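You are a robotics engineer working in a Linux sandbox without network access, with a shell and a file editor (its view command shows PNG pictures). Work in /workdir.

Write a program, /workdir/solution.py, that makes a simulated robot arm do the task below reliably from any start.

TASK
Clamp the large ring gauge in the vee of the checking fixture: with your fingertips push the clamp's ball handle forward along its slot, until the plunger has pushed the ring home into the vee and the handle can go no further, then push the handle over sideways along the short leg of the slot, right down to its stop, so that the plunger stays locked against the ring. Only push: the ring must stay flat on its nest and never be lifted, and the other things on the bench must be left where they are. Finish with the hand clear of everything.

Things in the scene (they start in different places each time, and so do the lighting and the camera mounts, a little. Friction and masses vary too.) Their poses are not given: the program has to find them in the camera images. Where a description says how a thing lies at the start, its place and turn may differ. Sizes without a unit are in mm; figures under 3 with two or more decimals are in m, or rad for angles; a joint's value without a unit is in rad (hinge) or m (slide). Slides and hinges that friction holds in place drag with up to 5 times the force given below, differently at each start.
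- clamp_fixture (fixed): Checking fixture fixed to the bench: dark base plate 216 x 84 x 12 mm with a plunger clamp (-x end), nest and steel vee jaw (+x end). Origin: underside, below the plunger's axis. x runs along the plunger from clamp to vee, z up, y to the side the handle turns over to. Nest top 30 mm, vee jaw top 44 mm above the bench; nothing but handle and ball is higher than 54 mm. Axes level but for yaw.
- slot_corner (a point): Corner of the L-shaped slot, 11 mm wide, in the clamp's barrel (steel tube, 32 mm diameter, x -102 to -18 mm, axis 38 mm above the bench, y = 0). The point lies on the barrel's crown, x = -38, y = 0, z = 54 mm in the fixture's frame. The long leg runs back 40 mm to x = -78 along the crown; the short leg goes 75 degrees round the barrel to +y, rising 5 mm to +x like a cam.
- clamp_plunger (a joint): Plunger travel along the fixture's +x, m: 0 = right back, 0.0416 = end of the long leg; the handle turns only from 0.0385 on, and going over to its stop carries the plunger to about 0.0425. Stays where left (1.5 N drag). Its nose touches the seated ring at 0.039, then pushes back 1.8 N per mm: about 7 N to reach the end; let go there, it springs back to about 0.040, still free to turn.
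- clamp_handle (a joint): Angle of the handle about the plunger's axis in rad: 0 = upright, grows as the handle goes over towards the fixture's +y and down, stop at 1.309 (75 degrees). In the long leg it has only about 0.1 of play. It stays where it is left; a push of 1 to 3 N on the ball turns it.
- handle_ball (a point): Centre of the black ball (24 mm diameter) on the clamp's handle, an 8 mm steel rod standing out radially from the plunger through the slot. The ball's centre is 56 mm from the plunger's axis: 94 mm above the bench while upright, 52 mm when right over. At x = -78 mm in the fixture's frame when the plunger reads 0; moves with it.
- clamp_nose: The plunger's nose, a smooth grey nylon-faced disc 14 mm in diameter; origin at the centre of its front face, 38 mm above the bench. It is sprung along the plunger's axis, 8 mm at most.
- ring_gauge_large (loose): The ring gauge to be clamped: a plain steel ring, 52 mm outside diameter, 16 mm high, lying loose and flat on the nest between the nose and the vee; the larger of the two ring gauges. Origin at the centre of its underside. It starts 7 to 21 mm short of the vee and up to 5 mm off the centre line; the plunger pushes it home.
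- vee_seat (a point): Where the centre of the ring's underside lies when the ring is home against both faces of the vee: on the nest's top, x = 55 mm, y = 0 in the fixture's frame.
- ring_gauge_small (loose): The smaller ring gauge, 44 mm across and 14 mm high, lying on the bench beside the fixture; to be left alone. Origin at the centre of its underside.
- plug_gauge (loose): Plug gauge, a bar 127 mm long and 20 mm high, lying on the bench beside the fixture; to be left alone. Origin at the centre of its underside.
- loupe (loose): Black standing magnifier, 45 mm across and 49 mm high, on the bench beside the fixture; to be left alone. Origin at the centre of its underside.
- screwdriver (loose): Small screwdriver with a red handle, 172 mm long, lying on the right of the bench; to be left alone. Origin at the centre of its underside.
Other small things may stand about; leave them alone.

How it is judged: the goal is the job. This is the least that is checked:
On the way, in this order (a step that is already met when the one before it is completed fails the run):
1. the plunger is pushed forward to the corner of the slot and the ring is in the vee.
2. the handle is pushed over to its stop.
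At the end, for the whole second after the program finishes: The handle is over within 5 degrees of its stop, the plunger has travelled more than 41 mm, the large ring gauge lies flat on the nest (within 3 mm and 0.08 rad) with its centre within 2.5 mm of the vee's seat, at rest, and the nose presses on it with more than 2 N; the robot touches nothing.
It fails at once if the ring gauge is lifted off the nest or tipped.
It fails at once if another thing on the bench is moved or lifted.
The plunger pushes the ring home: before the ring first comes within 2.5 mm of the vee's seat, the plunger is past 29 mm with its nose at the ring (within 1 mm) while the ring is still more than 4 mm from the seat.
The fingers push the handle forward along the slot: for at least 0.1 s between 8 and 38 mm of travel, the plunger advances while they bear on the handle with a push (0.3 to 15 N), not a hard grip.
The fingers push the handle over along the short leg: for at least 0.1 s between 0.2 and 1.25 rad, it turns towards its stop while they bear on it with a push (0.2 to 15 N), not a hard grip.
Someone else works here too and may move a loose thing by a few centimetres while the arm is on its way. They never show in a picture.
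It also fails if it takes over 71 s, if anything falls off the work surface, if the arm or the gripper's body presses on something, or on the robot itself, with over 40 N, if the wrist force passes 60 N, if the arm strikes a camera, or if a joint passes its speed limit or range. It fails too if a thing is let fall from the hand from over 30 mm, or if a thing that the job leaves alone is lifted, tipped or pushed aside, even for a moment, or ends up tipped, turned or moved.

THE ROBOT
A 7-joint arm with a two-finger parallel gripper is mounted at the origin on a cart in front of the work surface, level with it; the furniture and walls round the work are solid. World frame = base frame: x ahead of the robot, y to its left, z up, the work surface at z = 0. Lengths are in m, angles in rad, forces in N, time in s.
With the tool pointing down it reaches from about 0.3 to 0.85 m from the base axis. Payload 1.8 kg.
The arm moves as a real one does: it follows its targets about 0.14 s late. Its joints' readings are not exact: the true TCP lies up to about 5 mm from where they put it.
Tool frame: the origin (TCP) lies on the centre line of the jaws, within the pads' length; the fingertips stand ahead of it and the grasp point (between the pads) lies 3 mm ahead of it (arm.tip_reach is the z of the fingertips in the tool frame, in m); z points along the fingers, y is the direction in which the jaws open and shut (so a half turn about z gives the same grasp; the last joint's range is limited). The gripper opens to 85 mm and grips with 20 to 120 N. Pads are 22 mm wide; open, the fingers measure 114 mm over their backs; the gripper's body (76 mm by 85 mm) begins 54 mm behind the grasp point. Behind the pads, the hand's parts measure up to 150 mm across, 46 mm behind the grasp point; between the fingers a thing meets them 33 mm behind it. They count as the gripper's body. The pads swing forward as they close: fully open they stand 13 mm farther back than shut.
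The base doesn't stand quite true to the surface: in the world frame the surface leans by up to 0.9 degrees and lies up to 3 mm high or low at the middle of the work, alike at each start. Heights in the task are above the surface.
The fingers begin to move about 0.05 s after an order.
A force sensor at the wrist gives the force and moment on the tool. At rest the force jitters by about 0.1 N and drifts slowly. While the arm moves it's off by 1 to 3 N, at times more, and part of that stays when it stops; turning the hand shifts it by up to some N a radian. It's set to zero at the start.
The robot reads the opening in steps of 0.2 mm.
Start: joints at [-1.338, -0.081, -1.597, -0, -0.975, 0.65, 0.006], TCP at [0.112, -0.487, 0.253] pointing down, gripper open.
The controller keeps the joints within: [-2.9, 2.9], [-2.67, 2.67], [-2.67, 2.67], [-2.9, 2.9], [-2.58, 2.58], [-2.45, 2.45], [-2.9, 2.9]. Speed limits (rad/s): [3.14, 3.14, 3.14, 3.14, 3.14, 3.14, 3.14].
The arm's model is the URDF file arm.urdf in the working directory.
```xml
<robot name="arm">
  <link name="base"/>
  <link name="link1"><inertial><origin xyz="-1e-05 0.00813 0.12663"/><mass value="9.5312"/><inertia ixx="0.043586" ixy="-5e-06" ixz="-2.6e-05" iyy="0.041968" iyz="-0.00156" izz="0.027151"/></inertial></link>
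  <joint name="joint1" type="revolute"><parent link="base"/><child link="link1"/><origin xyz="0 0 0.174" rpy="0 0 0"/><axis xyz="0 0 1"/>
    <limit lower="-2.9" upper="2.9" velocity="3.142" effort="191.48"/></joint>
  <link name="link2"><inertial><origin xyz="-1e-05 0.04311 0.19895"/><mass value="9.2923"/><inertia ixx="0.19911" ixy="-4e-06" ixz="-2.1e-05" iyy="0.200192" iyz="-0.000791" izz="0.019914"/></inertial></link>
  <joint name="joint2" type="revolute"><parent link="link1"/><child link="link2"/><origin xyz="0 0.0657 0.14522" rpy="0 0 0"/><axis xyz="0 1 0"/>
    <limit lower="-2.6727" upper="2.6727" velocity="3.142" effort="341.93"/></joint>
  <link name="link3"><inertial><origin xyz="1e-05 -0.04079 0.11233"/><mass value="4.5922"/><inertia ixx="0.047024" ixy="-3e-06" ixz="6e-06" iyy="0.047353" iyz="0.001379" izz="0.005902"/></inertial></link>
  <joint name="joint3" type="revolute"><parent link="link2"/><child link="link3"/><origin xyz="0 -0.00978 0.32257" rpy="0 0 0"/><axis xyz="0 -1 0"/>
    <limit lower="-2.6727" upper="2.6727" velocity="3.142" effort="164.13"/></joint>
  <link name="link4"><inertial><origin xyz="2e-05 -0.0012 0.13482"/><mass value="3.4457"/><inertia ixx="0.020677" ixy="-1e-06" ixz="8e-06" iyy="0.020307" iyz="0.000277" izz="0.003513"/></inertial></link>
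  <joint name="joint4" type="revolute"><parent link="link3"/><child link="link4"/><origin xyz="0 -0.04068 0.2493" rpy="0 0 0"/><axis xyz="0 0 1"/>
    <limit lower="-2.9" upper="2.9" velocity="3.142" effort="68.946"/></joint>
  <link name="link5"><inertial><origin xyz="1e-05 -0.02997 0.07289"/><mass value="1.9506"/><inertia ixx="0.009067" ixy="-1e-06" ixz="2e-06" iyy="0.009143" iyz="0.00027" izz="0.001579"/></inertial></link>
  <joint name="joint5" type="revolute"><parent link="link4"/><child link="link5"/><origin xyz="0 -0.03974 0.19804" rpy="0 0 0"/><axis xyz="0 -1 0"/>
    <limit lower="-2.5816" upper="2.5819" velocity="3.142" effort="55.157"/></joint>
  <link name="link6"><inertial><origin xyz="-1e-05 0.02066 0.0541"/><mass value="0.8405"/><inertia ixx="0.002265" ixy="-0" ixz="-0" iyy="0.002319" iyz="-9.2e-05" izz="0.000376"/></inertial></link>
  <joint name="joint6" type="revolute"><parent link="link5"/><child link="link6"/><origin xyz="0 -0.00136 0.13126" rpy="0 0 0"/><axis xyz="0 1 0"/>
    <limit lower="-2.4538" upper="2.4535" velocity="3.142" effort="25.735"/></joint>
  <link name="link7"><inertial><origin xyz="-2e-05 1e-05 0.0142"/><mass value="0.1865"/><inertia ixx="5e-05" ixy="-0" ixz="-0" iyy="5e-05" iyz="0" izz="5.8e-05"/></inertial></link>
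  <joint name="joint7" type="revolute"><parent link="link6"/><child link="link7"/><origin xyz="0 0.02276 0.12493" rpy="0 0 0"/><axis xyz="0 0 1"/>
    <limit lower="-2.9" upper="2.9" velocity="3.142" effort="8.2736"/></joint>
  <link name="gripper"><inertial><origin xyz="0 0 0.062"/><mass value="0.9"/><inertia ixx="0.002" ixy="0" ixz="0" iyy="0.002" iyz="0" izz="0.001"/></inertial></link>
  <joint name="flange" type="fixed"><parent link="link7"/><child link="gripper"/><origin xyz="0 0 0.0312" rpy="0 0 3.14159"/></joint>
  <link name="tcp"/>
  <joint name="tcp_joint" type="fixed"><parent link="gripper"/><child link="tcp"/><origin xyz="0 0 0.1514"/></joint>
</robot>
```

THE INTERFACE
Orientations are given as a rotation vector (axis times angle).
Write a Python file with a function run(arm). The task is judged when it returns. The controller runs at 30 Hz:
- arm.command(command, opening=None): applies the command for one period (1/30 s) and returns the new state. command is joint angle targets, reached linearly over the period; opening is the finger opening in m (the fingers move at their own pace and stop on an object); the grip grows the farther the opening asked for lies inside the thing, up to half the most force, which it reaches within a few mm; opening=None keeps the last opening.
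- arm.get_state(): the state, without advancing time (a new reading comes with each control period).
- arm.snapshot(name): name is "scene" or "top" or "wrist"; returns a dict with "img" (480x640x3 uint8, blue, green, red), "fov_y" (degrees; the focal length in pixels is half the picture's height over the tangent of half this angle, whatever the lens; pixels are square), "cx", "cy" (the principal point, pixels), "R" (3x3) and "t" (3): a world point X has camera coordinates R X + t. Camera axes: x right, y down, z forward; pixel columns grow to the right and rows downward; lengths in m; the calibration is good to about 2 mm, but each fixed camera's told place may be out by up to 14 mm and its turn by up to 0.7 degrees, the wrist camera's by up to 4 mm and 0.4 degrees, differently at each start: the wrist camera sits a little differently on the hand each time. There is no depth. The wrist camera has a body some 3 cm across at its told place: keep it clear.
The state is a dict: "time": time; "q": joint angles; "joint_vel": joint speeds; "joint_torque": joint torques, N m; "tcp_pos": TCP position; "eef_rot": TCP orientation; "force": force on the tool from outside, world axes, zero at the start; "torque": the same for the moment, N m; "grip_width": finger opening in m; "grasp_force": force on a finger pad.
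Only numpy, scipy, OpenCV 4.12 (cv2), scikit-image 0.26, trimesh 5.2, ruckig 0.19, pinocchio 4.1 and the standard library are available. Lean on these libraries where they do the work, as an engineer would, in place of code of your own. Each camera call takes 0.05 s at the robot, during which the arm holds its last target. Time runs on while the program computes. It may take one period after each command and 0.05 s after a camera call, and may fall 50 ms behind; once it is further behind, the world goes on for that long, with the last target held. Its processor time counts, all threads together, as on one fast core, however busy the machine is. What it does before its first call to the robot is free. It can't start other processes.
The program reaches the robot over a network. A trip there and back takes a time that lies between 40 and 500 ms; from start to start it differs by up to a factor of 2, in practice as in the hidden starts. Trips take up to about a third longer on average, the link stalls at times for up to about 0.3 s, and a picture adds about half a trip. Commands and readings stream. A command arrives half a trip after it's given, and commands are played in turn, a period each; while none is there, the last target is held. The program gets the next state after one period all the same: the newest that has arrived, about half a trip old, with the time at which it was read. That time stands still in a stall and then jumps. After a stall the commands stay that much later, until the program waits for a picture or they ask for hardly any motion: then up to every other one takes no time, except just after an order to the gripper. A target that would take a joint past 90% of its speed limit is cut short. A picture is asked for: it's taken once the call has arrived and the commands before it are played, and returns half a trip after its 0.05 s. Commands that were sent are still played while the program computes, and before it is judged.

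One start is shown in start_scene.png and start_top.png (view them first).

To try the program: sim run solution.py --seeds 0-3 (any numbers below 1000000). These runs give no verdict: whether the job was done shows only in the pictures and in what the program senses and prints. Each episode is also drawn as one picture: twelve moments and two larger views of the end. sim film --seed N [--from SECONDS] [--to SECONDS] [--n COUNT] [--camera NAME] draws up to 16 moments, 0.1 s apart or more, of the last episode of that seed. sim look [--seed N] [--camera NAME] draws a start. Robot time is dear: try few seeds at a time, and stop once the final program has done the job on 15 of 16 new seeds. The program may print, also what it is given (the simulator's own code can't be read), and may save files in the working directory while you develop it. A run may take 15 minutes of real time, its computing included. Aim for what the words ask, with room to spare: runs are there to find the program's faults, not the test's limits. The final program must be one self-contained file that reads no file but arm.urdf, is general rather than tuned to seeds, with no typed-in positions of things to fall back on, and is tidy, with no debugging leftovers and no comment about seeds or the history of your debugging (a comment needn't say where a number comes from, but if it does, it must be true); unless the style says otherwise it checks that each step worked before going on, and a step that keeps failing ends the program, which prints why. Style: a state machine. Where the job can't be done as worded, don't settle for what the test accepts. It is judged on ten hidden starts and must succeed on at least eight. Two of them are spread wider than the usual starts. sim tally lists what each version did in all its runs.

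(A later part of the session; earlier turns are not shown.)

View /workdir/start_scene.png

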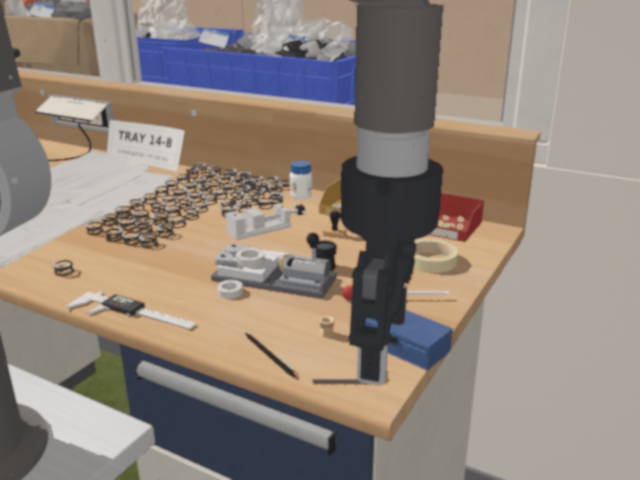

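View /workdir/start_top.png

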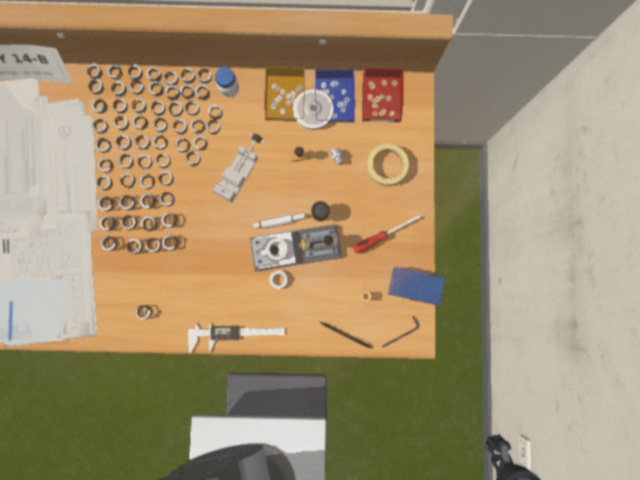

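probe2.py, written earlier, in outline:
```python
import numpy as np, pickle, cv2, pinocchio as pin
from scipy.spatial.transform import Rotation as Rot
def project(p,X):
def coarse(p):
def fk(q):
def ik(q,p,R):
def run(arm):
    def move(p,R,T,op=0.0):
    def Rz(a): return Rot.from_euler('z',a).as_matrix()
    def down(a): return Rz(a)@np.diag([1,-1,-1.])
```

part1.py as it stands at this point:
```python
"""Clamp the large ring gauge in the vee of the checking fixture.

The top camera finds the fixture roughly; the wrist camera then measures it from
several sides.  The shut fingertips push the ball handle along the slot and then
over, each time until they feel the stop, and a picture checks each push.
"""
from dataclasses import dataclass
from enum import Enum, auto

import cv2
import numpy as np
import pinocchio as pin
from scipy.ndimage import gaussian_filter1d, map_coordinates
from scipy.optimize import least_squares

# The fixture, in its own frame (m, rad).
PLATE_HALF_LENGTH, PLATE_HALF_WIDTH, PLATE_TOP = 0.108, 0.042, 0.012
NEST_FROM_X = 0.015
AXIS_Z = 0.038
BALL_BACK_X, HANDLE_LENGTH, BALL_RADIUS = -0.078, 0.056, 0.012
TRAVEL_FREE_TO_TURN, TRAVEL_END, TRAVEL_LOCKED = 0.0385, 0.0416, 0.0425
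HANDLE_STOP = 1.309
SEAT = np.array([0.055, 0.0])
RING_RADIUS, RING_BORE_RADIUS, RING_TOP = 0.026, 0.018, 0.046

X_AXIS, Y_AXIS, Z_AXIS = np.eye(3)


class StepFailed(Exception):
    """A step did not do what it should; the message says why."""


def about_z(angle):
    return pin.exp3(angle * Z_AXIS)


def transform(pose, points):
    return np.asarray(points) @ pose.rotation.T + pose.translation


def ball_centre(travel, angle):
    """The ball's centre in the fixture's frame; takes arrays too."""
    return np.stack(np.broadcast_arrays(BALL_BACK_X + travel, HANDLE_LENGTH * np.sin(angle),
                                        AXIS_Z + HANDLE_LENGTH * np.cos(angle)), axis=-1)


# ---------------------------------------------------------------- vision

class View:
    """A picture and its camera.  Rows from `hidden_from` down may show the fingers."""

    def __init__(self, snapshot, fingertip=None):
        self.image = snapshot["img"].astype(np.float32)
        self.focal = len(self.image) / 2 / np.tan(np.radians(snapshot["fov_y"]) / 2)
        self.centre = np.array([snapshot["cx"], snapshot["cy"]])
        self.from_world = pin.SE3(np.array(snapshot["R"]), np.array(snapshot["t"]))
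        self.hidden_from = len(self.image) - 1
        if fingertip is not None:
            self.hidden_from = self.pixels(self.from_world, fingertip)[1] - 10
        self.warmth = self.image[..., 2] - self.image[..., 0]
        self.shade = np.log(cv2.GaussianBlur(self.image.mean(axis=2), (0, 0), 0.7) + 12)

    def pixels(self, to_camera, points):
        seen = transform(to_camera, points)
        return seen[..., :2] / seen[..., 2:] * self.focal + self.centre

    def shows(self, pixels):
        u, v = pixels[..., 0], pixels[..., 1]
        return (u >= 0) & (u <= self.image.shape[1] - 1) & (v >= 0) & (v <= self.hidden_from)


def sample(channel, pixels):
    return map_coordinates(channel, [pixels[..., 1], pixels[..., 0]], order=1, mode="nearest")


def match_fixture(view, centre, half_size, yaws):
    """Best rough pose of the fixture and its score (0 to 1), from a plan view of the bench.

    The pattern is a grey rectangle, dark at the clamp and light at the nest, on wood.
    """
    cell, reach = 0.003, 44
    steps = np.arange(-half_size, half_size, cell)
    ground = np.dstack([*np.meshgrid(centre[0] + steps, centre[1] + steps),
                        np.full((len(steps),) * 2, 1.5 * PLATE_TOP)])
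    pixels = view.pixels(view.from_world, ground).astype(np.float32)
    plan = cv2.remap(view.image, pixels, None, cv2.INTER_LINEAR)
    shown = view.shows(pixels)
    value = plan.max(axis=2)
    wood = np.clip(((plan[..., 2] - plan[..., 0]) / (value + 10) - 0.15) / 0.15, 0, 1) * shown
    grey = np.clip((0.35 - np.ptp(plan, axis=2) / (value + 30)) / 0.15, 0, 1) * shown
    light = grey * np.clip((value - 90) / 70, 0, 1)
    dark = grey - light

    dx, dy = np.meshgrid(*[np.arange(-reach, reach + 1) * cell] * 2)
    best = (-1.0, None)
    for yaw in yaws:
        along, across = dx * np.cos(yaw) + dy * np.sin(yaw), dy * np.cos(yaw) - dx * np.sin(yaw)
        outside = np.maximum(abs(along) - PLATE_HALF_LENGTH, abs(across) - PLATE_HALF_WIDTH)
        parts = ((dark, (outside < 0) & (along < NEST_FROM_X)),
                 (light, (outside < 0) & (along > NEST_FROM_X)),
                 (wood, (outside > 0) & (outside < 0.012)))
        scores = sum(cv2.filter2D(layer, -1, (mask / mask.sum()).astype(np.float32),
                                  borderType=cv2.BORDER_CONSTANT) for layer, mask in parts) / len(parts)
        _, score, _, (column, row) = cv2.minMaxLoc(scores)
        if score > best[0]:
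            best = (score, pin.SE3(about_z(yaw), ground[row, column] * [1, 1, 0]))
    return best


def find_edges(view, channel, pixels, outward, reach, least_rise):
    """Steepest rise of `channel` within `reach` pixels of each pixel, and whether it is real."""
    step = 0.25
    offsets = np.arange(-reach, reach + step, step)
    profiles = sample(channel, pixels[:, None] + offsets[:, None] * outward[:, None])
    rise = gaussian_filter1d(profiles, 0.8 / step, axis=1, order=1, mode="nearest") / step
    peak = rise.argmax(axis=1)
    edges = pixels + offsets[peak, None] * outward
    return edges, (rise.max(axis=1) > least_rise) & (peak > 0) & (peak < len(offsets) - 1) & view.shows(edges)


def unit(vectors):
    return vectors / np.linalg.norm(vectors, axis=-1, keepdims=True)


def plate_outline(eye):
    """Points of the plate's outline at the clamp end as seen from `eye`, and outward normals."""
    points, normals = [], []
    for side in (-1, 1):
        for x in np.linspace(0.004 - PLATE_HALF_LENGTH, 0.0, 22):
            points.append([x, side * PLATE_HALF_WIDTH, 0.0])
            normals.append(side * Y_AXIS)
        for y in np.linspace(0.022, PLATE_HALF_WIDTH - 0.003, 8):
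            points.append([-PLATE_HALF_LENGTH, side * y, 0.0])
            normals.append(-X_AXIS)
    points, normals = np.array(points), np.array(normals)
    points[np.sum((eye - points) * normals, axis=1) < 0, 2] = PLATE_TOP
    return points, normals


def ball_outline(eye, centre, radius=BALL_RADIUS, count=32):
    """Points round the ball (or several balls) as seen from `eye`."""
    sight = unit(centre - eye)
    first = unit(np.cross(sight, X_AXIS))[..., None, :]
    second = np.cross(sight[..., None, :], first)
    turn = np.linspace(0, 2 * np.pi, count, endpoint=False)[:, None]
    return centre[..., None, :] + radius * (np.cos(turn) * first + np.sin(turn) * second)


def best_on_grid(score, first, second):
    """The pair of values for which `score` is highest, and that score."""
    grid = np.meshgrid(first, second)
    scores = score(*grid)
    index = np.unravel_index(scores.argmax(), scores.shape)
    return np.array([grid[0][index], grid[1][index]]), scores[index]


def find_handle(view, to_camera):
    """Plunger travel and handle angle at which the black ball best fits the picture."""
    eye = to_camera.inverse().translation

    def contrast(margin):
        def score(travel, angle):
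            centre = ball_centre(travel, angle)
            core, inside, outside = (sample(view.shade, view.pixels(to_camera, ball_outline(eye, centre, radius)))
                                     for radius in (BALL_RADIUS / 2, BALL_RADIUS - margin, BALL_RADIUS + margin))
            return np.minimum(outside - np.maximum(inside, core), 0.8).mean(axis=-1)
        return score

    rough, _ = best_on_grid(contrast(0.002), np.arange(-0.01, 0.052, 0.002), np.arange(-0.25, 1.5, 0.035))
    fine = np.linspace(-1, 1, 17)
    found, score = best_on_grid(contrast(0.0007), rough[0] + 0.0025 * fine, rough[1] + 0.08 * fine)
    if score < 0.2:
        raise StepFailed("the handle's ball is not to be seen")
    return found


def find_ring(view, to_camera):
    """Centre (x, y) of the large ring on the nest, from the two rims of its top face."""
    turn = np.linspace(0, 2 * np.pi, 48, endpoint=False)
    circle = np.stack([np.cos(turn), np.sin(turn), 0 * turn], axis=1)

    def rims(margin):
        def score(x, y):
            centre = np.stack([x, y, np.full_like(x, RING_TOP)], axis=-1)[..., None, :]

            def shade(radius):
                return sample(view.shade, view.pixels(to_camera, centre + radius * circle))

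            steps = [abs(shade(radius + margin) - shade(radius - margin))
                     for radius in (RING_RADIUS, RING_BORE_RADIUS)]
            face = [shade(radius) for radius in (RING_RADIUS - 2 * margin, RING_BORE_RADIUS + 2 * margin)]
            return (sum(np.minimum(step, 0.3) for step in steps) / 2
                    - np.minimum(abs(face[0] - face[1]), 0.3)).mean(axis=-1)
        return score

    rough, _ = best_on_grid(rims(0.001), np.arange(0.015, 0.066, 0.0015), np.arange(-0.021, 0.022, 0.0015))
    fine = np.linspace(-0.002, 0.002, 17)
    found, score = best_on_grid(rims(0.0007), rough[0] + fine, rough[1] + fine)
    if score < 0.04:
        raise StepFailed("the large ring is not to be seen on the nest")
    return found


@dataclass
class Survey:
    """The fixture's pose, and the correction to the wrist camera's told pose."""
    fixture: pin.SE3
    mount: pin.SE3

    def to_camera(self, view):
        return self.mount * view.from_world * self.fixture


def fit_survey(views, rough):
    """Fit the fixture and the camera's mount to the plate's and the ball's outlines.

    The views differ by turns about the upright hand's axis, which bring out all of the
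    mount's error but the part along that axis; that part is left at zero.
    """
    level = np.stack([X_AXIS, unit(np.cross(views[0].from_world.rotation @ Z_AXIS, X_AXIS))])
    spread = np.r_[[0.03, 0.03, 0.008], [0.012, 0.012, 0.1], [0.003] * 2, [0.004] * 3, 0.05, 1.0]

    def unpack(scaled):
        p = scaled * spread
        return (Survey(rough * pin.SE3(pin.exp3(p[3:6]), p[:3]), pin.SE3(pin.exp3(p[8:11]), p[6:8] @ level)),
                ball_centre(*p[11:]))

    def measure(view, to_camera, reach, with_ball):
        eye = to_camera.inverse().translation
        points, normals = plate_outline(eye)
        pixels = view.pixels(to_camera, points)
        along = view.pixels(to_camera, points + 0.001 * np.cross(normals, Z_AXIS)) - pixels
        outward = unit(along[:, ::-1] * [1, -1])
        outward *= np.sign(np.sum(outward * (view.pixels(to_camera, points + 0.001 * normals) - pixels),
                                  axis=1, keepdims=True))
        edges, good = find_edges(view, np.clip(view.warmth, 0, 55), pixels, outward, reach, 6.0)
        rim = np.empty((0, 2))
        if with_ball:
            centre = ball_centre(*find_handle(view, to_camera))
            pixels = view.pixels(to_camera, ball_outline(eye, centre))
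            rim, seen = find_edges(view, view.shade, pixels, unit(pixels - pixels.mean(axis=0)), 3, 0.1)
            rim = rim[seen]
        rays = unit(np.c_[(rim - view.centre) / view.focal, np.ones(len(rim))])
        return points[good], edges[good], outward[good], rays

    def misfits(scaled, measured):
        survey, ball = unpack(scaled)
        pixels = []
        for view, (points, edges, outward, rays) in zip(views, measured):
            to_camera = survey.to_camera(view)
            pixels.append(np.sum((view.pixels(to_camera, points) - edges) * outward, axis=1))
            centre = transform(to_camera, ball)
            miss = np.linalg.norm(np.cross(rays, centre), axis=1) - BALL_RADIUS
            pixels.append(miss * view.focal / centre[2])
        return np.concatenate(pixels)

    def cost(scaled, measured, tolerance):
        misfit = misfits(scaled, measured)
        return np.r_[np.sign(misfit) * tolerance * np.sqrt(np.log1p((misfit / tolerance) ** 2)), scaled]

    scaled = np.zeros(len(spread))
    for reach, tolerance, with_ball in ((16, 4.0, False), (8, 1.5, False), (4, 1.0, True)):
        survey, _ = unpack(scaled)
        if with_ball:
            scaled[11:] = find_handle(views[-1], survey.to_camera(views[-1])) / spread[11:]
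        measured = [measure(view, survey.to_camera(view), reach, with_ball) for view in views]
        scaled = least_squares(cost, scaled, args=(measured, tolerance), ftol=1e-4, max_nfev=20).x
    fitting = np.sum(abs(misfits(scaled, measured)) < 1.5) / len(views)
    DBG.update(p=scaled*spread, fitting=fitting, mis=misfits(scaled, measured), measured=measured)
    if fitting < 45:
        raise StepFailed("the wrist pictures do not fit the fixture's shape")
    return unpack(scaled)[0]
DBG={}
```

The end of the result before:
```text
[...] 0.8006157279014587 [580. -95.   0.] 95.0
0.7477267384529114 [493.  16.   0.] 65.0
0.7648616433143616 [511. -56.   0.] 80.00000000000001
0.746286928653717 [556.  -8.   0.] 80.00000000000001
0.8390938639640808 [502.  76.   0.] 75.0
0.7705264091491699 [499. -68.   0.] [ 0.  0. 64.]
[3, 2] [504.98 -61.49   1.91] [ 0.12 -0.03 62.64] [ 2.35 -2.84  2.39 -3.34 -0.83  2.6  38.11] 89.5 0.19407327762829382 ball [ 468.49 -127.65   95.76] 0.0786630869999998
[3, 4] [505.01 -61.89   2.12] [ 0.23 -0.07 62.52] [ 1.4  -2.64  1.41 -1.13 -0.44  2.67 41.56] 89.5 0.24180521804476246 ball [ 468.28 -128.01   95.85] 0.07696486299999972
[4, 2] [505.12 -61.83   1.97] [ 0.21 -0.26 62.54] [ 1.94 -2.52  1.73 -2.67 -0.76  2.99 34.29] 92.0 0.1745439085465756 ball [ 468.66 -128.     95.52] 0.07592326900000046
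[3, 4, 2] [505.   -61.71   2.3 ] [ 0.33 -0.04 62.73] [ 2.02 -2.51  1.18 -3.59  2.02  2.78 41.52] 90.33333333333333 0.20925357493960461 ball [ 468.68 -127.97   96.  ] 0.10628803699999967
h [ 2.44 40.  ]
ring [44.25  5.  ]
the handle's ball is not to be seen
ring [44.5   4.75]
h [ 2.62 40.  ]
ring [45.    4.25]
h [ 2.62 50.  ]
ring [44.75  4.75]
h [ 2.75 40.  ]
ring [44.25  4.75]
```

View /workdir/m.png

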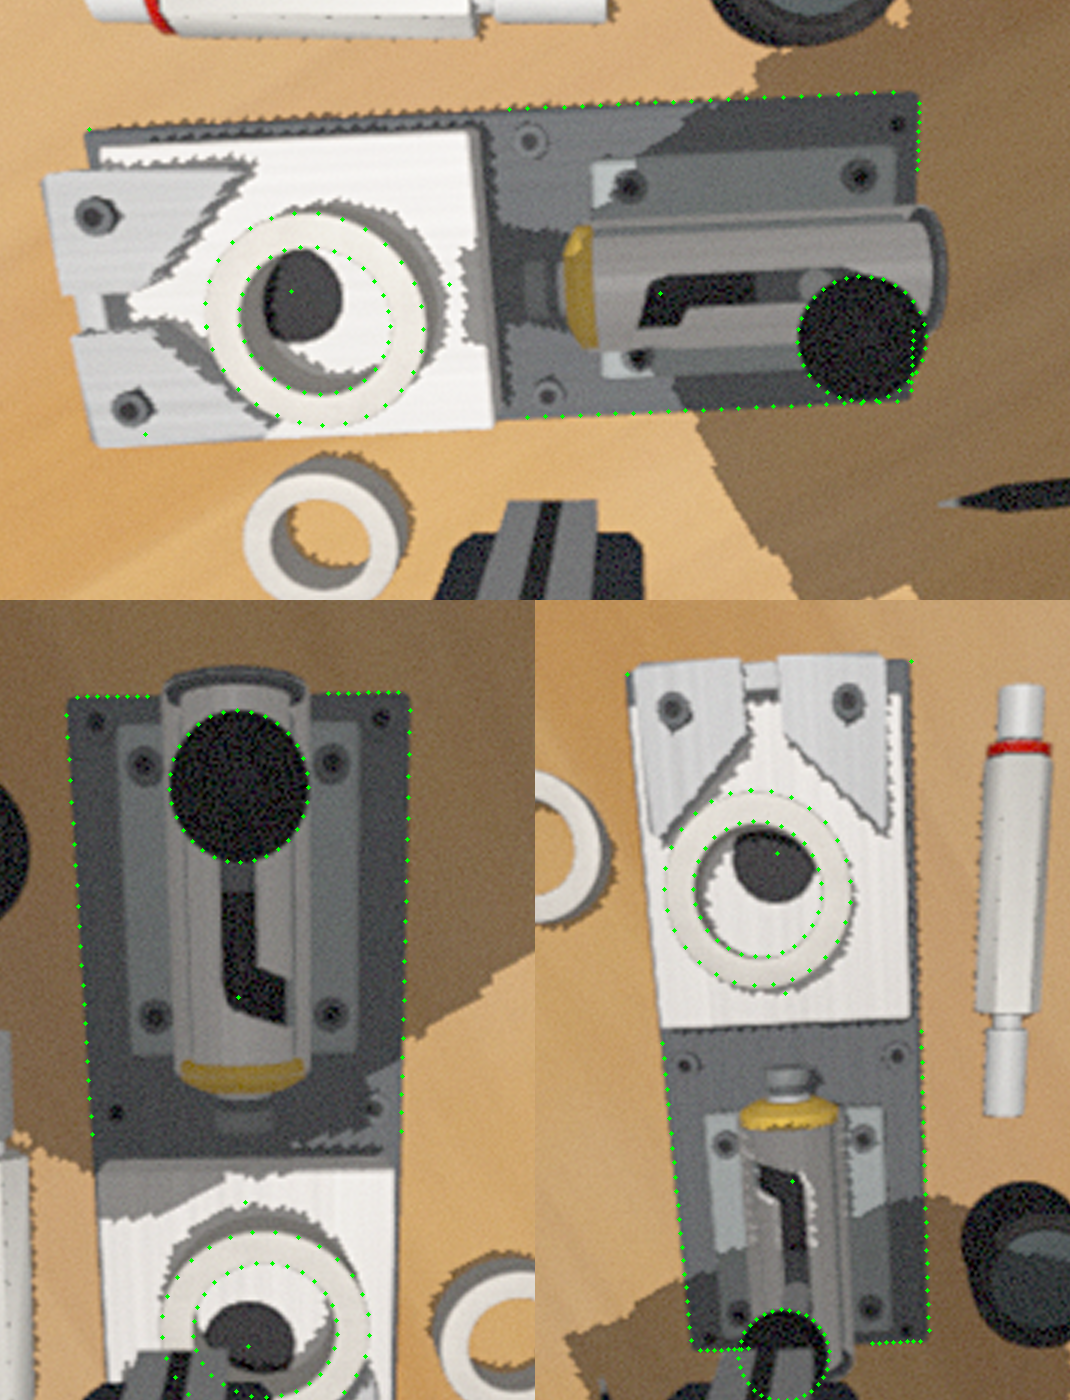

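```bash
cd /workdir; sed -i 's/^NEST_FROM_X = 0.015/NEST_FROM_X = 0.008/; s/^from scipy.ndimage/import ruckig\nfrom scipy.ndimage/' part1.py
cat > part2.py <<'E'


# ---------------------------------------------------------------- motion

PERIOD = 1 / 30
PAD_HALF_WIDTH, PADS_HALF_THICKNESS = 0.011, 0.0075
JOINT_LIMITS = np.array([2.9, 2.67, 2.67, 2.9, 2.58, 2.45, 2.9])
TRAVEL_SPEED, NEAR_SPEED, TURN_SPEED = 0.35, 0.06, 1.3
PUSH_SPEED, CREEP_SPEED = 0.015, 0.0015
CREEP_LEAD = 0.001
BUMP_FORCE = 12.0
STOP_FORCE = 16.0


def pointing_down(heading):
    """Tool rotation with the fingers down and the wrist camera towards `heading`."""
    return about_z(heading) @ np.diag([1.0, -1.0, -1.0])


def progress(duration):
    """Smooth progress from 0 to 1, one value per period, at no more than 1 / `duration` a second."""
    goal = ruckig.InputParameter(1)
    goal.current_position, goal.target_position = [0.0], [1.0]
    goal.max_velocity, goal.max_acceleration, goal.max_jerk = ([rate / duration] for rate in (1.0, 3.0, 20.0))
    trajectory = ruckig.Trajectory(1)
    ruckig.Ruckig(1).calculate(goal, trajectory)
    times = np.linspace(0, trajectory.duration, int(trajectory.duration / PERIOD) + 2)[1:]
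    return [trajectory.at_time(t)[0][0] for t in times]


class Hand:
    """Moves the middle of the shut fingertips, feels with them and takes wrist pictures."""

    def __init__(self, arm):
        self.arm = arm
        self.model = pin.buildModelFromUrdf("arm.urdf")
        self.data = self.model.createData()
        self.frame = self.model.getFrameId("tcp")
        self.state = arm.get_state()
        self.q = np.array(self.state["q"])
        self.force_zero = np.zeros(3)
        tcp = self.tcp_pose(self.q)
        self.rotation = tcp.rotation.copy()
        self.tip = transform(tcp, arm.tip_reach * Z_AXIS)

    def tcp_pose(self, q):
        pin.framesForwardKinematics(self.model, self.data, q)
        return self.data.oMf[self.frame].copy()

    def command(self, tip, rotation):
        """Send the fingertips to a pose close to the last one, for one period."""
        goal = tip - self.arm.tip_reach * rotation[:, 2]
        q = self.q.copy()
        for _ in range(10):
            tcp = self.tcp_pose(q)
            error = np.r_[goal - tcp.translation, pin.log3(rotation @ tcp.rotation.T)]
            if np.abs(error).max() < 1e-6:
                break
            jacobian = pin.computeFrameJacobian(self.model, self.data, q, self.frame, pin.LOCAL_WORLD_ALIGNED)
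            q += jacobian.T @ np.linalg.solve(jacobian @ jacobian.T + 1e-5 * np.eye(6), error)
        if np.abs(error).max() > 1e-4 or np.any(np.abs(q) > JOINT_LIMITS - 0.02):
            raise StepFailed("the arm cannot reach the pose it needs")
        self.q, self.tip, self.rotation = q, tip, rotation
        self.state = self.arm.command(q, 0.0)

    @property
    def force(self):
        return self.state["force"] - self.force_zero

    @property
    def lag(self):
        """From the latest reading of the fingertips to their target."""
        return self.tip - self.arm.tip_reach * self.rotation[:, 2] - self.state["tcp_pos"]

    def settle(self):
        """Hold still until the readings show that the hand has arrived."""
        for _ in range(60):
            self.command(self.tip, self.rotation)
            if np.linalg.norm(self.lag) < 0.0003 and np.abs(self.state["joint_vel"]).max() < 0.02:
                return

    def zero_force(self):
        self.settle()
        readings = []
        for _ in range(4):
            self.command(self.tip, self.rotation)
            readings.append(self.state["force"])
        self.force_zero = np.mean(readings, axis=0)

    def move(self, tip, rotation=None, speed=TRAVEL_SPEED, guarded=False):
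        """Move in a straight line; a guarded move backs out if it meets something."""
        start, start_rotation = self.tip, self.rotation
        turn = np.zeros(3) if rotation is None else pin.log3(rotation @ start_rotation.T)
        duration = max(np.linalg.norm(tip - start) / speed, np.linalg.norm(turn) / TURN_SPEED, 0.1)
        for s in progress(duration):
            self.command(start + s * (tip - start), pin.exp3(s * turn) @ start_rotation)
            if guarded and np.linalg.norm(self.force) > BUMP_FORCE:
                self.move(start, speed=speed)
                raise StepFailed("the fingers met something on the way to the handle")

    def push_to_stop(self, path, creep_from, give_up_at):
        """Push along `path` (distance -> point) until a stop is felt; returns the distance.

        Readings come late, so near the stop the target may lead the latest one only a little.
        """
        distance = speed = 0.0
        while distance < give_up_at:
            ahead = unit(path(distance + 1e-4) - path(distance))
            if -self.force @ ahead > STOP_FORCE or np.linalg.norm(self.force) > 1.5 * STOP_FORCE:
                return distance - max(self.lag @ ahead, 0.0)
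            wanted = np.clip(4.0 * (creep_from - distance), CREEP_SPEED, PUSH_SPEED)
            speed = min(wanted, speed + 0.002)
            if distance < creep_from or self.lag @ ahead < CREEP_LEAD + -self.force @ ahead / 10000:
                distance += speed * PERIOD
            self.command(path(distance), self.rotation)
        return distance

    def look(self):
        for _ in range(8):
            self.command(self.tip, self.rotation)
        return View(self.arm.snapshot("wrist"), self.tip + PAD_HALF_WIDTH * self.rotation[:, 0])


# ---------------------------------------------------------------- the job

CLEAR_Z = 0.125
LOOK_Z = 0.175
APPROACH_GAP = 0.007
TRIES = 3


class State(Enum):
    FIND_FIXTURE = auto()
    SURVEY = auto()
    PUSH_FORWARD = auto()
    CHECK_FORWARD = auto()
    PUSH_OVER = auto()
    CHECK_LOCKED = auto()
    DONE = auto()


class ClampJob:
    """The state machine.  Each state's method returns the next state or raises StepFailed."""

    def __init__(self, arm):
        self.arm = arm
        self.hand = Hand(arm)
        self.rough = self.survey = None
        self.heading = self.travel = self.angle = self.ring = None

    def run(self):
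        steps = {State.FIND_FIXTURE: self.find_fixture, State.SURVEY: self.survey_fixture,
                 State.PUSH_FORWARD: self.push_forward, State.CHECK_FORWARD: self.check_forward,
                 State.PUSH_OVER: self.push_over, State.CHECK_LOCKED: self.check_locked}
        state = State.FIND_FIXTURE
        while state is not State.DONE:
            print(state, self.hand.state['time'])
            state = steps[state]()

    def world(self, point):
        return transform(self.survey.fixture, point)

    def look_at(self, fixture, point, heading, height=LOOK_Z):
        rotation = pointing_down(heading)
        self.hand.move(transform(fixture, [*point, height]) - 0.035 * rotation[:, 0], rotation)
        return self.hand.look()

    def inspect(self, view):
        to_camera = self.survey.to_camera(view)
        self.travel, self.angle = find_handle(view, to_camera)
        self.ring = find_ring(view, to_camera)
        print(f"  travel {1e3 * self.travel:.1f} mm, handle {np.degrees(self.angle):.1f} deg, ring {self.ring*1e3}")

    def rise(self):
        height = self.survey.fixture.actInv(self.hand.tip)[2]
        if height < CLEAR_Z:
            self.hand.move(self.hand.tip + (CLEAR_Z - height) * Z_AXIS, speed=2 * NEAR_SPEED)

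    def come_down_to(self, point):
        self.hand.move(self.world([*point[:2], CLEAR_Z]), self.survey.fixture.rotation @ self.working_rotation)
        self.hand.zero_force()
        self.hand.move(self.world(point), speed=NEAR_SPEED, guarded=True)
        self.hand.zero_force()

    def find_fixture(self):
        score, self.rough = match_fixture(View(self.arm.snapshot("top")), [0.55, 0.0], 0.36,
                                          np.radians(np.arange(0, 360, 6)))
        if score < 0.6:
            raise StepFailed("the top camera does not show the fixture")
        return State.SURVEY

    def survey_fixture(self):
        yaw = pin.log3(self.rough.rotation)[2]
        self.heading = yaw
        self.working_rotation = pointing_down(0.0)
        side = self.look_at(self.rough, (-0.02, 0.0), yaw - np.pi / 2)
        score, rough = match_fixture(side, self.rough.translation, 0.17, yaw + np.radians(np.arange(-8, 9, 2)))
        end = self.look_at(rough, (-0.05, 0.0), self.heading)
        self.survey = fit_survey([side, end], rough)
        print(score, DBG['p']*1e3, DBG['fitting'])
        self.inspect(side)
        return State.PUSH_FORWARD

    def push_forward(self):
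        standoff = np.array([-BALL_RADIUS - PAD_HALF_WIDTH, 0.0, -0.010])
        start = self.travel - APPROACH_GAP

        def tip_at(distance):
            return ball_centre(start + distance, self.angle) + standoff

        self.come_down_to(tip_at(0.0))
        end = TRAVEL_END - start
        reached = self.hand.push_to_stop(lambda d: self.world(tip_at(d)), end - 0.004, end + 0.004)
        print('reached', reached + start)
        self.hand.move(self.world(tip_at(reached - 0.006)), speed=0.02)
        self.rise()
        return State.CHECK_FORWARD

    def check_forward(self):
        self.inspect(self.look_at(self.survey.fixture, (-0.03, 0.0), self.heading, 0.15))
        return State.PUSH_OVER

    def push_over(self):
        start = self.angle - APPROACH_GAP / HANDLE_LENGTH

        def tip_at(distance):
            angle = start + distance / HANDLE_LENGTH
            travel = np.interp(angle, [0.0, HANDLE_STOP], [self.travel, TRAVEL_LOCKED])
            ahead = np.array([0.0, np.cos(angle), -np.sin(angle)])
            return ball_centre(travel, angle) - BALL_RADIUS * ahead - PADS_HALF_THICKNESS * Y_AXIS

        self.come_down_to(tip_at(0.0))
        end = (HANDLE_STOP - start) * HANDLE_LENGTH
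        reached = self.hand.push_to_stop(lambda d: self.world(tip_at(d)), end - 0.006, end + 0.007)
        print('reached', start + reached / HANDLE_LENGTH)
        self.hand.move(self.world(tip_at(reached - 0.006)), speed=0.02)
        self.rise()
        return State.CHECK_LOCKED

    def check_locked(self):
        self.inspect(self.look_at(self.survey.fixture, (-0.02, 0.12), self.heading, 0.15))
        return State.DONE


def run(arm):
    ClampJob(arm).run()
E
cat > wrap.py <<'E'

_run=run
def run(arm):
    import pickle,time
    L=[];P=[]
    class A:
        tip_reach=arm.tip_reach
        def get_state(s): return arm.get_state()
        def command(s,q,o=None):
            r=arm.command(q,o); L.append((q,r)); return r
        def snapshot(s,n):
            r=arm.snapshot(n); P.append((n,r,len(L))); return r
    J=[]; oi=ClampJob.__init__
    def init(self,a): oi(self,a); J.append(self)
    ClampJob.__init__=init
    np.set_printoptions(precision=2,suppress=True,linewidth=200)
    try: _run(A())
    finally:
        S=J[0].survey
        fn='d/r_%d.pkl'%(abs(L[5][1]['force'][0])*1e6%100000)
        pickle.dump(dict(L=L,P=P,S=S and (S.fixture.homogeneous,S.mount.homogeneous)),open(fn,'wb')); print(fn)
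E
cat part1.py part2.py wrap.py > dev.py; sim run dev.py --seeds 0
```

```text
seed 0: stopped at 71.00 s: out of time (71.0 s, 0.47 s of it while the program computed)
  peaks (forces smoothed over 0.04 s; joint_speed as a share of its limit): {'wrist_N': 10.78, 'joint_speed': 0.45}
  printed:
    State.FIND_FIXTURE 0.0
    State.SURVEY 0.0
    0.8458383679389954 [ -1.52  -3.     1.14   4.21   0.04 -24.66   1.79  -2.58   0.41  -2.83  -0.8    2.39  42.21] 92.0
      travel 2.3 mm, handle 2.3 deg, ring [44.75  4.75]
    State.PUSH_FORWARD 5.3083
    d/r_23592.pkl
seed 0 drawn, picture: /workdir/pics/film_3_0.png
1 run
```

```bash
cd /workdir; cat > lg.py <<'E'
import pickle,sys,numpy as np
from probe2 import fk
np.set_printoptions(precision=2,suppress=True,linewidth=200)
d=pickle.load(open(sys.argv[1],'rb')); T=d['S'][0]; R=T[:3,:3]
for q,s in d['L'][::int(sys.argv[4])]:
    if float(sys.argv[2])<=s['time']<=float(sys.argv[3]):
        P,_=fk(q); print('%.2f'%s['time'],(R.T@(P-T[:3,3]))*1e3,(R.T@(s['tcp_pos']-T[:3,3]))*1e3,R.T@s['force'],'%.1f %.1f %.3f'%(s['grip_width']*1e3,s['grasp_force'],abs(s['joint_vel']).max()))
E
python lg.py d/r_23592.pkl 5 19 5;python lg.py d/r_23592.pkl 19 71 200
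```

View /workdir/pics/film_3_0.png

```text
5.01 [-83.51   4.21 195.83] [-74.21   7.5  195.71] [-11.61   1.28  -0.12] 0.0 0.0 1.087
5.17 [-83.52   4.21 195.83] [-79.26   5.48 195.68] [-12.93   1.21  -0.44] 0.0 0.0 0.493
5.71 [-83.54   4.21 195.79] [-83.25   4.29 195.78] [-12.04   0.86  -0.1 ] 0.0 0.0 0.005
5.88 [-87.18   3.88 187.78] [-83.47   4.24 195.8 ] [-11.94   0.96  -0.11] 0.0 0.0 0.003
6.05 [-98.05   2.92 163.83] [-83.75   3.95 195.81] [-11.8    1.26  -0.06] 0.0 0.0 0.051
6.22 [-105.22    2.28  148.03] [-88.14  -0.16 188.67] [-12.51   0.07   1.38] 0.0 0.0 0.210
6.38 [-105.69    2.24  147.  ] [-99.3    2.95 161.86] [-12.52   0.92  -0.64] 0.0 0.0 0.222
6.55 [-105.69    2.24  147.  ] [-105.48    3.35  147.92] [-12.72   1.08  -0.78] 0.0 0.0 0.061
6.71 [-105.69    2.24  147.  ] [-105.73    1.54  147.82] [-11.86   0.72  -0.05] 0.0 0.0 0.009
6.88 [-105.69    2.24  147.  ] [-105.77    1.9   147.42] [-11.87   0.97  -0.01] 0.0 0.0 0.006
7.05 [-105.69    2.24  147.  ] [-105.79    1.98  147.16] [-12.1    0.74  -0.05] 0.0 0.0 0.003
7.21 [-105.69    2.24  146.56] [-105.81    2.08  147.08] [-12.08   1.05  -0.08] 0.0 0.0 0.002
7.38 [-105.69    2.24  142.6 ] [-105.81    2.09  147.05] [-12.09   0.72  -0.1 ] 0.0 0.0 0.001
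7.54 [-105.69    2.24  134.26] [-105.83    2.13  146.6 ] [-11.57   1.03   0.08] 0.0 0.0 0.013
7.72 [-105.69    2.24  124.53] [-105.79    1.95  141.84] [-11.75   0.77  -0.01] 0.0 0.0 0.052
7.88 [-105.69    2.24  114.97] [-105.85    2.26  132.98] [-11.97   0.81   0.42] 0.0 0.0 0.069
8.04 [-105.69    2.24  108.2 ] [-105.87    2.34  123.75] [-11.88   0.91  -0.2 ] 0.0 0.0 0.072
8.22 [-105.69    2.24  106.01] [-105.88    2.39  114.05] [-12.13   1.14   0.09] 0.0 0.0 0.058
8.38 [-105.69    2.24  105.96] [-105.89    2.46  108.13] [-12.39   0.69  -0.46] 0.0 0.0 0.028
8.54 [-105.69    2.24  105.96] [-105.86    2.18  106.3 ] [-11.95   0.67  -0.07] 0.0 0.0 0.005
8.72 [-105.69    2.24  105.96] [-105.82    1.99  106.25] [-12.1    0.68   0.11] 0.0 0.0 0.001
8.88 [-105.69    2.24  105.96] [-105.84    2.09  106.16] [-12.09   0.78  -0.16] 0.0 0.0 0.001
9.05 [-105.62    2.24  105.96] [-105.85    2.11  106.13] [-12.2    0.72  -0.1 ] 0.0 0.0 0.001
9.22 [-104.29    2.24  105.96] [-105.97    2.11  106.08] [-12.39   0.76   0.09] 0.0 0.0 0.005
9.38 [-101.82    2.24  105.96] [-105.79    2.25  105.8 ] [-11.87   0.63  -0.06] 0.0 0.0 0.002
9.55 [-99.32   2.24 105.96] [-105.83    2.38  105.54] [-12.27   0.6   -0.03] 0.0 0.0 0.029
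9.72 [-96.82   2.24 105.96] [-103.6     2.56  105.21] [-12.58   0.81  -0.16] 0.0 0.0 0.030
9.88 [-94.32   2.24 105.96] [-100.59    3.13  104.76] [-12.4    0.7   -0.03] 0.0 0.0 0.038
10.05 [-91.82   2.24 105.96] [-97.95   3.59 104.28] [-14.16   0.68   0.88] 0.0 1.0 0.030
10.21 [-89.32   2.24 105.96] [-96.37   3.58 104.44] [-17.17   0.96  -0.57] 0.0 2.5 0.035
10.38 [-86.82   2.24 105.96] [-93.48   3.57 104.6 ] [-17.24   1.12  -2.82] 0.0 2.5 0.033
10.54 [-84.32   2.24 105.96] [-90.9    3.55 104.74] [-17.27   0.98  -4.45] 0.0 2.5 0.031
10.71 [-81.82   2.24 105.96] [-88.06   3.54 104.82] [-17.27   1.14  -5.3 ] 0.0 2.5 0.032
10.88 [-79.32   2.24 105.96] [-85.3    3.53 104.96] [-17.1    1.57  -5.59] 0.0 2.5 0.031
11.05 [-76.82   2.24 105.96] [-82.8    3.53 105.  ] [-16.95   1.25  -5.59] 0.0 2.5 0.031
11.22 [-74.32   2.24 105.96] [-80.31   3.53 105.02] [-17.15   1.94  -6.08] 0.0 2.5 0.033
11.38 [-71.82   2.24 105.96] [-77.94   3.54 105.02] [-17.48   1.55  -5.45] 0.0 2.5 0.030
11.55 [-69.32   2.24 105.96] [-75.31   3.53 105.06] [-16.92   1.51  -5.25] 0.0 2.5 0.031
11.72 [-66.82   2.24 105.96] [-72.95   3.55 105.06] [-17.56   1.37  -5.05] 0.0 2.6 0.030
11.88 [-65.07   2.24 105.96] [-70.45   3.54 105.08] [-17.7    1.38  -5.19] 0.0 2.7 0.029
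12.05 [-64.22   2.24 105.96] [-67.98   3.56 105.09] [-17.53   1.55  -5.1 ] 0.0 2.7 0.030
12.22 [-63.8    2.24 105.96] [-66.1    3.55 105.11] [-17.69   1.55  -4.69] 0.0 2.8 0.019
12.38 [-63.55   2.24 105.96] [-65.07   3.56 105.12] [-17.53   1.77  -4.58] 0.0 2.8 0.011
12.54 [-63.3    2.24 105.96] [-64.54   3.55 105.12] [-17.65   1.48  -4.62] 0.0 2.8 0.005
12.72 [-63.05   2.24 105.96] [-64.21   3.56 105.12] [-17.58   1.57  -4.76] 0.0 2.8 0.001
12.88 [-62.8    2.24 105.96] [-63.96   3.57 105.11] [-17.51   1.58  -4.54] 0.0 2.8 0.004
13.04 [-62.55   2.24 105.96] [-63.72   3.55 105.12] [-17.6    1.37  -4.42] 0.0 2.8 0.003
13.21 [-62.3    2.24 105.96] [-63.48   3.56 105.12] [-17.65   1.31  -4.52] 0.0 2.8 0.005
13.38 [-62.05   2.24 105.96] [-63.22   3.56 105.12] [-17.69   1.39  -4.61] 0.0 2.8 0.004
13.54 [-61.8    2.24 105.96] [-63.03   3.57 105.12] [-17.98   1.63  -4.47] 0.0 2.9 0.004
13.71 [-61.55   2.24 105.96] [-62.84   3.56 105.13] [-18.26   1.4   -4.41] 0.0 3.0 0.003
13.88 [-61.3    2.24 105.96] [-62.66   3.57 105.13] [-18.42   1.33  -4.63] 0.0 3.1 0.004
14.05 [-61.05   2.24 105.96] [-62.5    3.58 105.13] [-18.63   1.63  -4.4 ] 0.0 3.3 0.004
14.22 [-60.8    2.24 105.96] [-62.31   3.57 105.14] [-18.99   1.42  -4.26] 0.0 3.4 0.005
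14.38 [-60.55   2.24 105.96] [-62.14   3.59 105.12] [-19.27   1.38  -4.44] 0.0 3.5 0.004
14.54 [-60.3    2.24 105.96] [-61.97   3.59 105.14] [-19.53   1.3   -4.3 ] 0.0 3.6 0.002
14.72 [-60.05   2.24 105.96] [-61.79   3.59 105.13] [-19.82   1.19  -4.24] 0.0 3.8 0.003
14.88 [-59.85   2.24 105.96] [-61.67   3.6  105.14] [-20.18   1.17  -4.32] 0.0 4.0 0.003
15.05 [-59.7    2.24 105.96] [-61.57   3.61 105.14] [-20.73   1.03  -4.08] 0.0 4.2 0.002
15.22 [-59.6    2.24 105.96] [-61.51   3.61 105.14] [-21.08   1.05  -4.25] 0.0 4.4 0.003
15.38 [-59.5    2.24 105.96] [-61.47   3.61 105.14] [-21.36   1.    -4.17] 0.0 4.6 0.003
15.55 [-59.45   2.24 105.96] [-61.43   3.62 105.14] [-21.8    0.93  -4.25] 0.0 4.7 0.001
15.71 [-59.4    2.24 105.96] [-61.4    3.63 105.13] [-21.69   0.92  -3.99] 0.0 4.8 0.001
15.88 [-59.4    2.24 105.96] [-61.38   3.62 105.14] [-21.97   0.79  -4.14] 0.0 4.8 0.003
16.04 [-59.35   2.24 105.96] [-61.37   3.63 105.14] [-22.17   0.85  -4.06] 0.0 4.9 0.003
16.22 [-59.3    2.24 105.96] [-61.35   3.63 105.14] [-22.14   0.93  -3.99] 0.0 4.9 0.001
16.38 [-59.3    2.24 105.96] [-61.35   3.63 105.14] [-22.17   0.94  -3.95] 0.0 5.0 0.001
16.55 [-59.3    2.24 105.96] [-61.33   3.64 105.13] [-22.12   1.03  -3.95] 0.0 5.0 0.001
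16.71 [-59.3    2.24 105.96] [-61.34   3.63 105.14] [-22.12   0.77  -3.93] 0.0 5.0 0.001
16.88 [-59.3    2.24 105.96] [-61.33   3.63 105.14] [-22.21   0.77  -4.  ] 0.0 5.0 0.002
17.05 [-59.3    2.24 105.96] [-61.32   3.63 105.14] [-22.31   0.81  -4.05] 0.0 5.0 0.002
17.22 [-59.3    2.24 105.96] [-61.32   3.63 105.15] [-22.23   0.83  -4.07] 0.0 5.0 0.001
17.38 [-59.3    2.24 105.96] [-61.33   3.63 105.14] [-22.26   0.79  -4.03] 0.0 5.0 0.001
17.55 [-59.3    2.24 105.96] [-61.33   3.63 105.14] [-22.16   0.8   -4.1 ] 0.0 5.0 0.002
17.72 [-59.3    2.24 105.96] [-61.33   3.62 105.15] [-22.07   1.15  -4.14] 0.0 5.0 0.001
17.88 [-59.3    2.24 105.96] [-61.33   3.62 105.15] [-22.28   0.87  -4.1 ] 0.0 5.0 0.001
18.05 [-59.3    2.24 105.96] [-61.33   3.62 105.16] [-22.25   0.84  -4.03] 0.0 5.0 0.002
18.22 [-59.3    2.24 105.96] [-61.33   3.63 105.14] [-22.25   0.8   -4.02] 0.0 5.0 0.002
18.38 [-59.3    2.24 105.96] [-61.33   3.62 105.14] [-21.95   0.88  -4.07] 0.0 5.0 0.001
18.53 [-59.3    2.24 105.96] [-61.33   3.63 105.14] [-22.23   0.84  -4.  ] 0.0 5.0 0.002
18.71 [-59.3    2.24 105.96] [-61.33   3.63 105.14] [-22.17   0.92  -3.98] 0.0 5.0 0.003
18.88 [-59.3    2.24 105.96] [-61.33   3.63 105.14] [-22.22   0.76  -3.95] 0.0 5.0 0.002
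21.38 [-59.3    2.24 105.96] [-61.33   3.62 105.15] [-22.18   0.9   -4.14] 0.0 5.0 0.003
28.04 [-59.3    2.24 105.96] [-61.33   3.63 105.14] [-22.24   0.8   -3.95] 0.0 5.0 0.001
34.72 [-59.3    2.24 105.96] [-61.34   3.64 105.13] [-22.3    0.84  -3.82] 0.0 5.0 0.001
41.38 [-59.25   2.24 105.96] [-61.33   3.63 105.15] [-22.2    0.98  -3.84] 0.0 5.0 0.002
48.05 [-59.25   2.24 105.96] [-61.33   3.63 105.14] [-22.28   0.92  -3.88] 0.0 5.0 0.002
54.72 [-59.25   2.24 105.96] [-61.33   3.64 105.14] [-22.15   0.86  -3.94] 0.0 5.0 0.002
61.38 [-59.25   2.24 105.96] [-61.33   3.63 105.14] [-22.23   0.89  -3.94] 0.0 5.0 0.002
68.05 [-59.25   2.24 105.96] [-61.32   3.63 105.14] [-22.14   0.8   -3.99] 0.0 5.0 0.001
```

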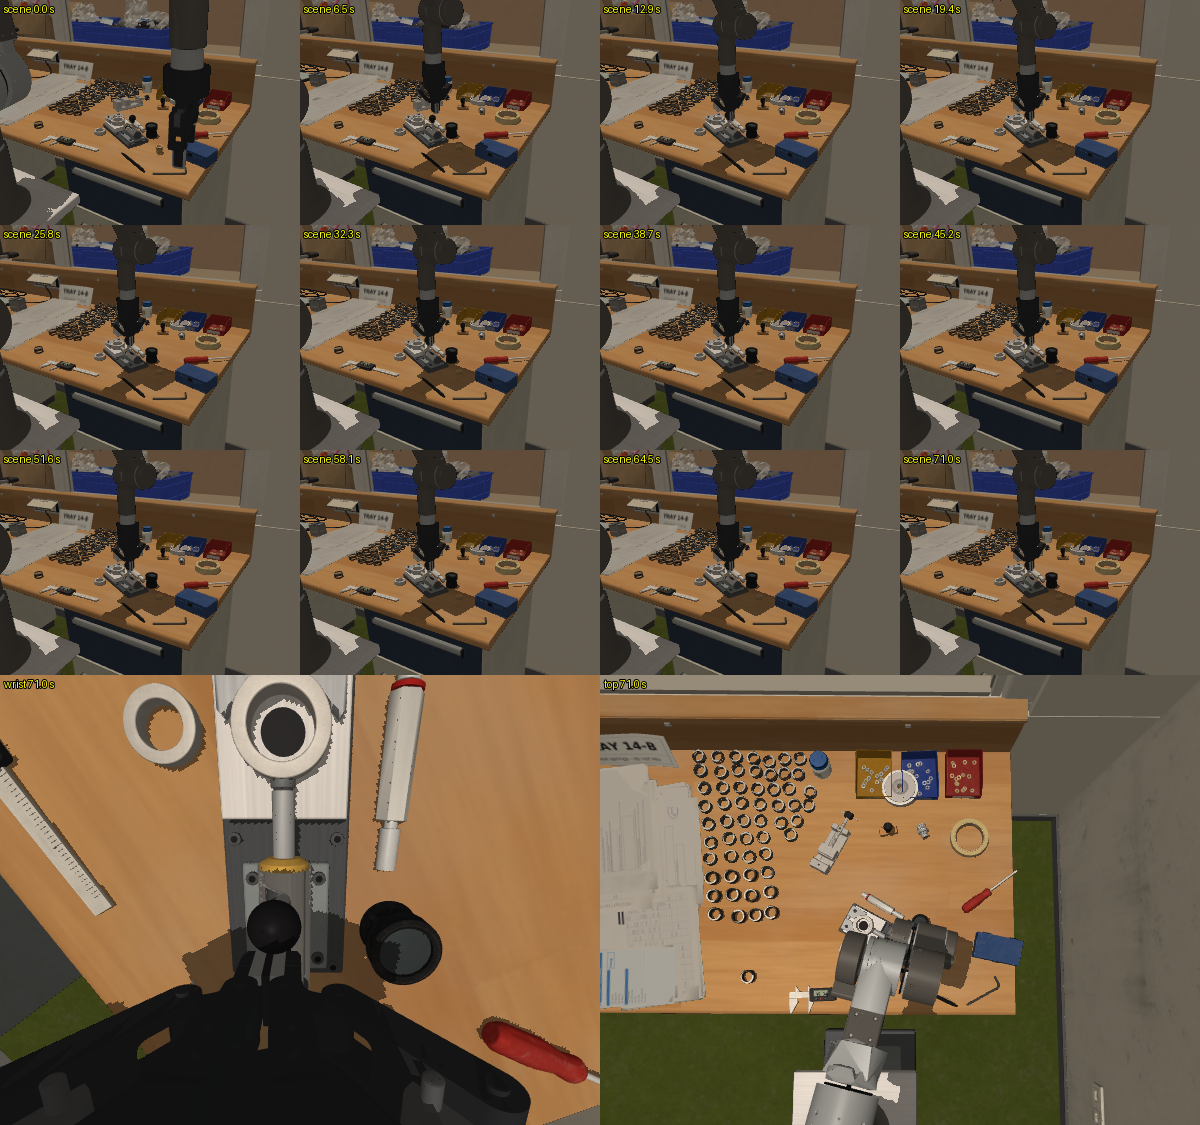

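```bash
cd /workdir; python - <<'E'
s=open('part2.py').read()
a=s.index('    def push_to_stop'); b=s.index('    def look(self)')
s=s[:a]+'''    def push_to_stop(self, path, creep_from, give_up_at):
        """Push along `path` (distance -> point); returns how far, and whether a stop was felt.

        A stop is a rise in force over the drag met before `creep_from`.  Readings come
        late, so from there on the hand creeps, and waits whenever they stall.
        """
        distance = speed = 0.0
        drags = []
        while distance < give_up_at:
            read_at = self.state["time"]
            self.command(path(distance), self.rotation)
            resistance = -self.force @ unit(path(distance + 1e-4) - path(distance))
            if np.linalg.norm(self.force) > JAM_FORCE:
                return distance, True
            if distance <= creep_from:
                drags.append(resistance)
            elif resistance > np.median(drags[-30:]) + STOP_RISE:
                return distance, True
            elif self.state["time"] == read_at:
                continue
            speed = min(np.clip(4.0 * (creep_from - distance), CREEP_SPEED, PUSH_SPEED), speed + 0.002)
            distance += speed * PERIOD
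        return distance, False

'''+s[b:]
s=s.replace('0.015, 0.0015\nCREEP_LEAD = 0.001','0.012, 0.002').replace('STOP_FORCE = 16.0','STOP_RISE = 11.0\nJAM_FORCE = 30.0')
s=s.replace('reached = self','reached, felt = self').replace('end - 0.004, end + 0.004','end - 0.003, end + 0.009').replace('end - 0.006, end + 0.007','end - 0.006, end + 0.010').replace("print('reached',","print('reached', felt,").replace('reached - 0.006','reached - 0.010')
open('part2.py','w').write(s)
E
cat part1.py part2.py wrap.py > dev.py; sim run dev.py --seeds 0
```

```text
seed 0: ran (39.41 s, 0.47 s of it while the program computed)
  peaks (forces smoothed over 0.04 s; joint_speed as a share of its limit): {'wrist_N': 18.16, 'joint_speed': 0.45}
  printed:
    State.FIND_FIXTURE 0.0
    State.SURVEY 0.0
    0.8458383679389954 [ -1.52  -3.     1.14   4.21   0.04 -24.66   1.79  -2.58   0.41  -2.83  -0.8    2.39  42.21] 92.0
      travel 2.3 mm, handle 2.3 deg, ring [44.75  4.75]
    State.PUSH_FORWARD 5.3083
    reached True 0.04498408191872984
    State.CHECK_FORWARD 18.2167
      travel 38.6 mm, handle 1.7 deg, ring [55.25  0.5 ]
    State.PUSH_OVER 19.05
    reached True 1.3713901877004573
    State.CHECK_LOCKED 36.675
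      travel 40.1 mm, handle 73.9 deg, ring [55.25 -1.5 ]
    d/r_23592.pkl
seed 0 drawn, picture: /workdir/pics/film_4_0.png
1 run
```

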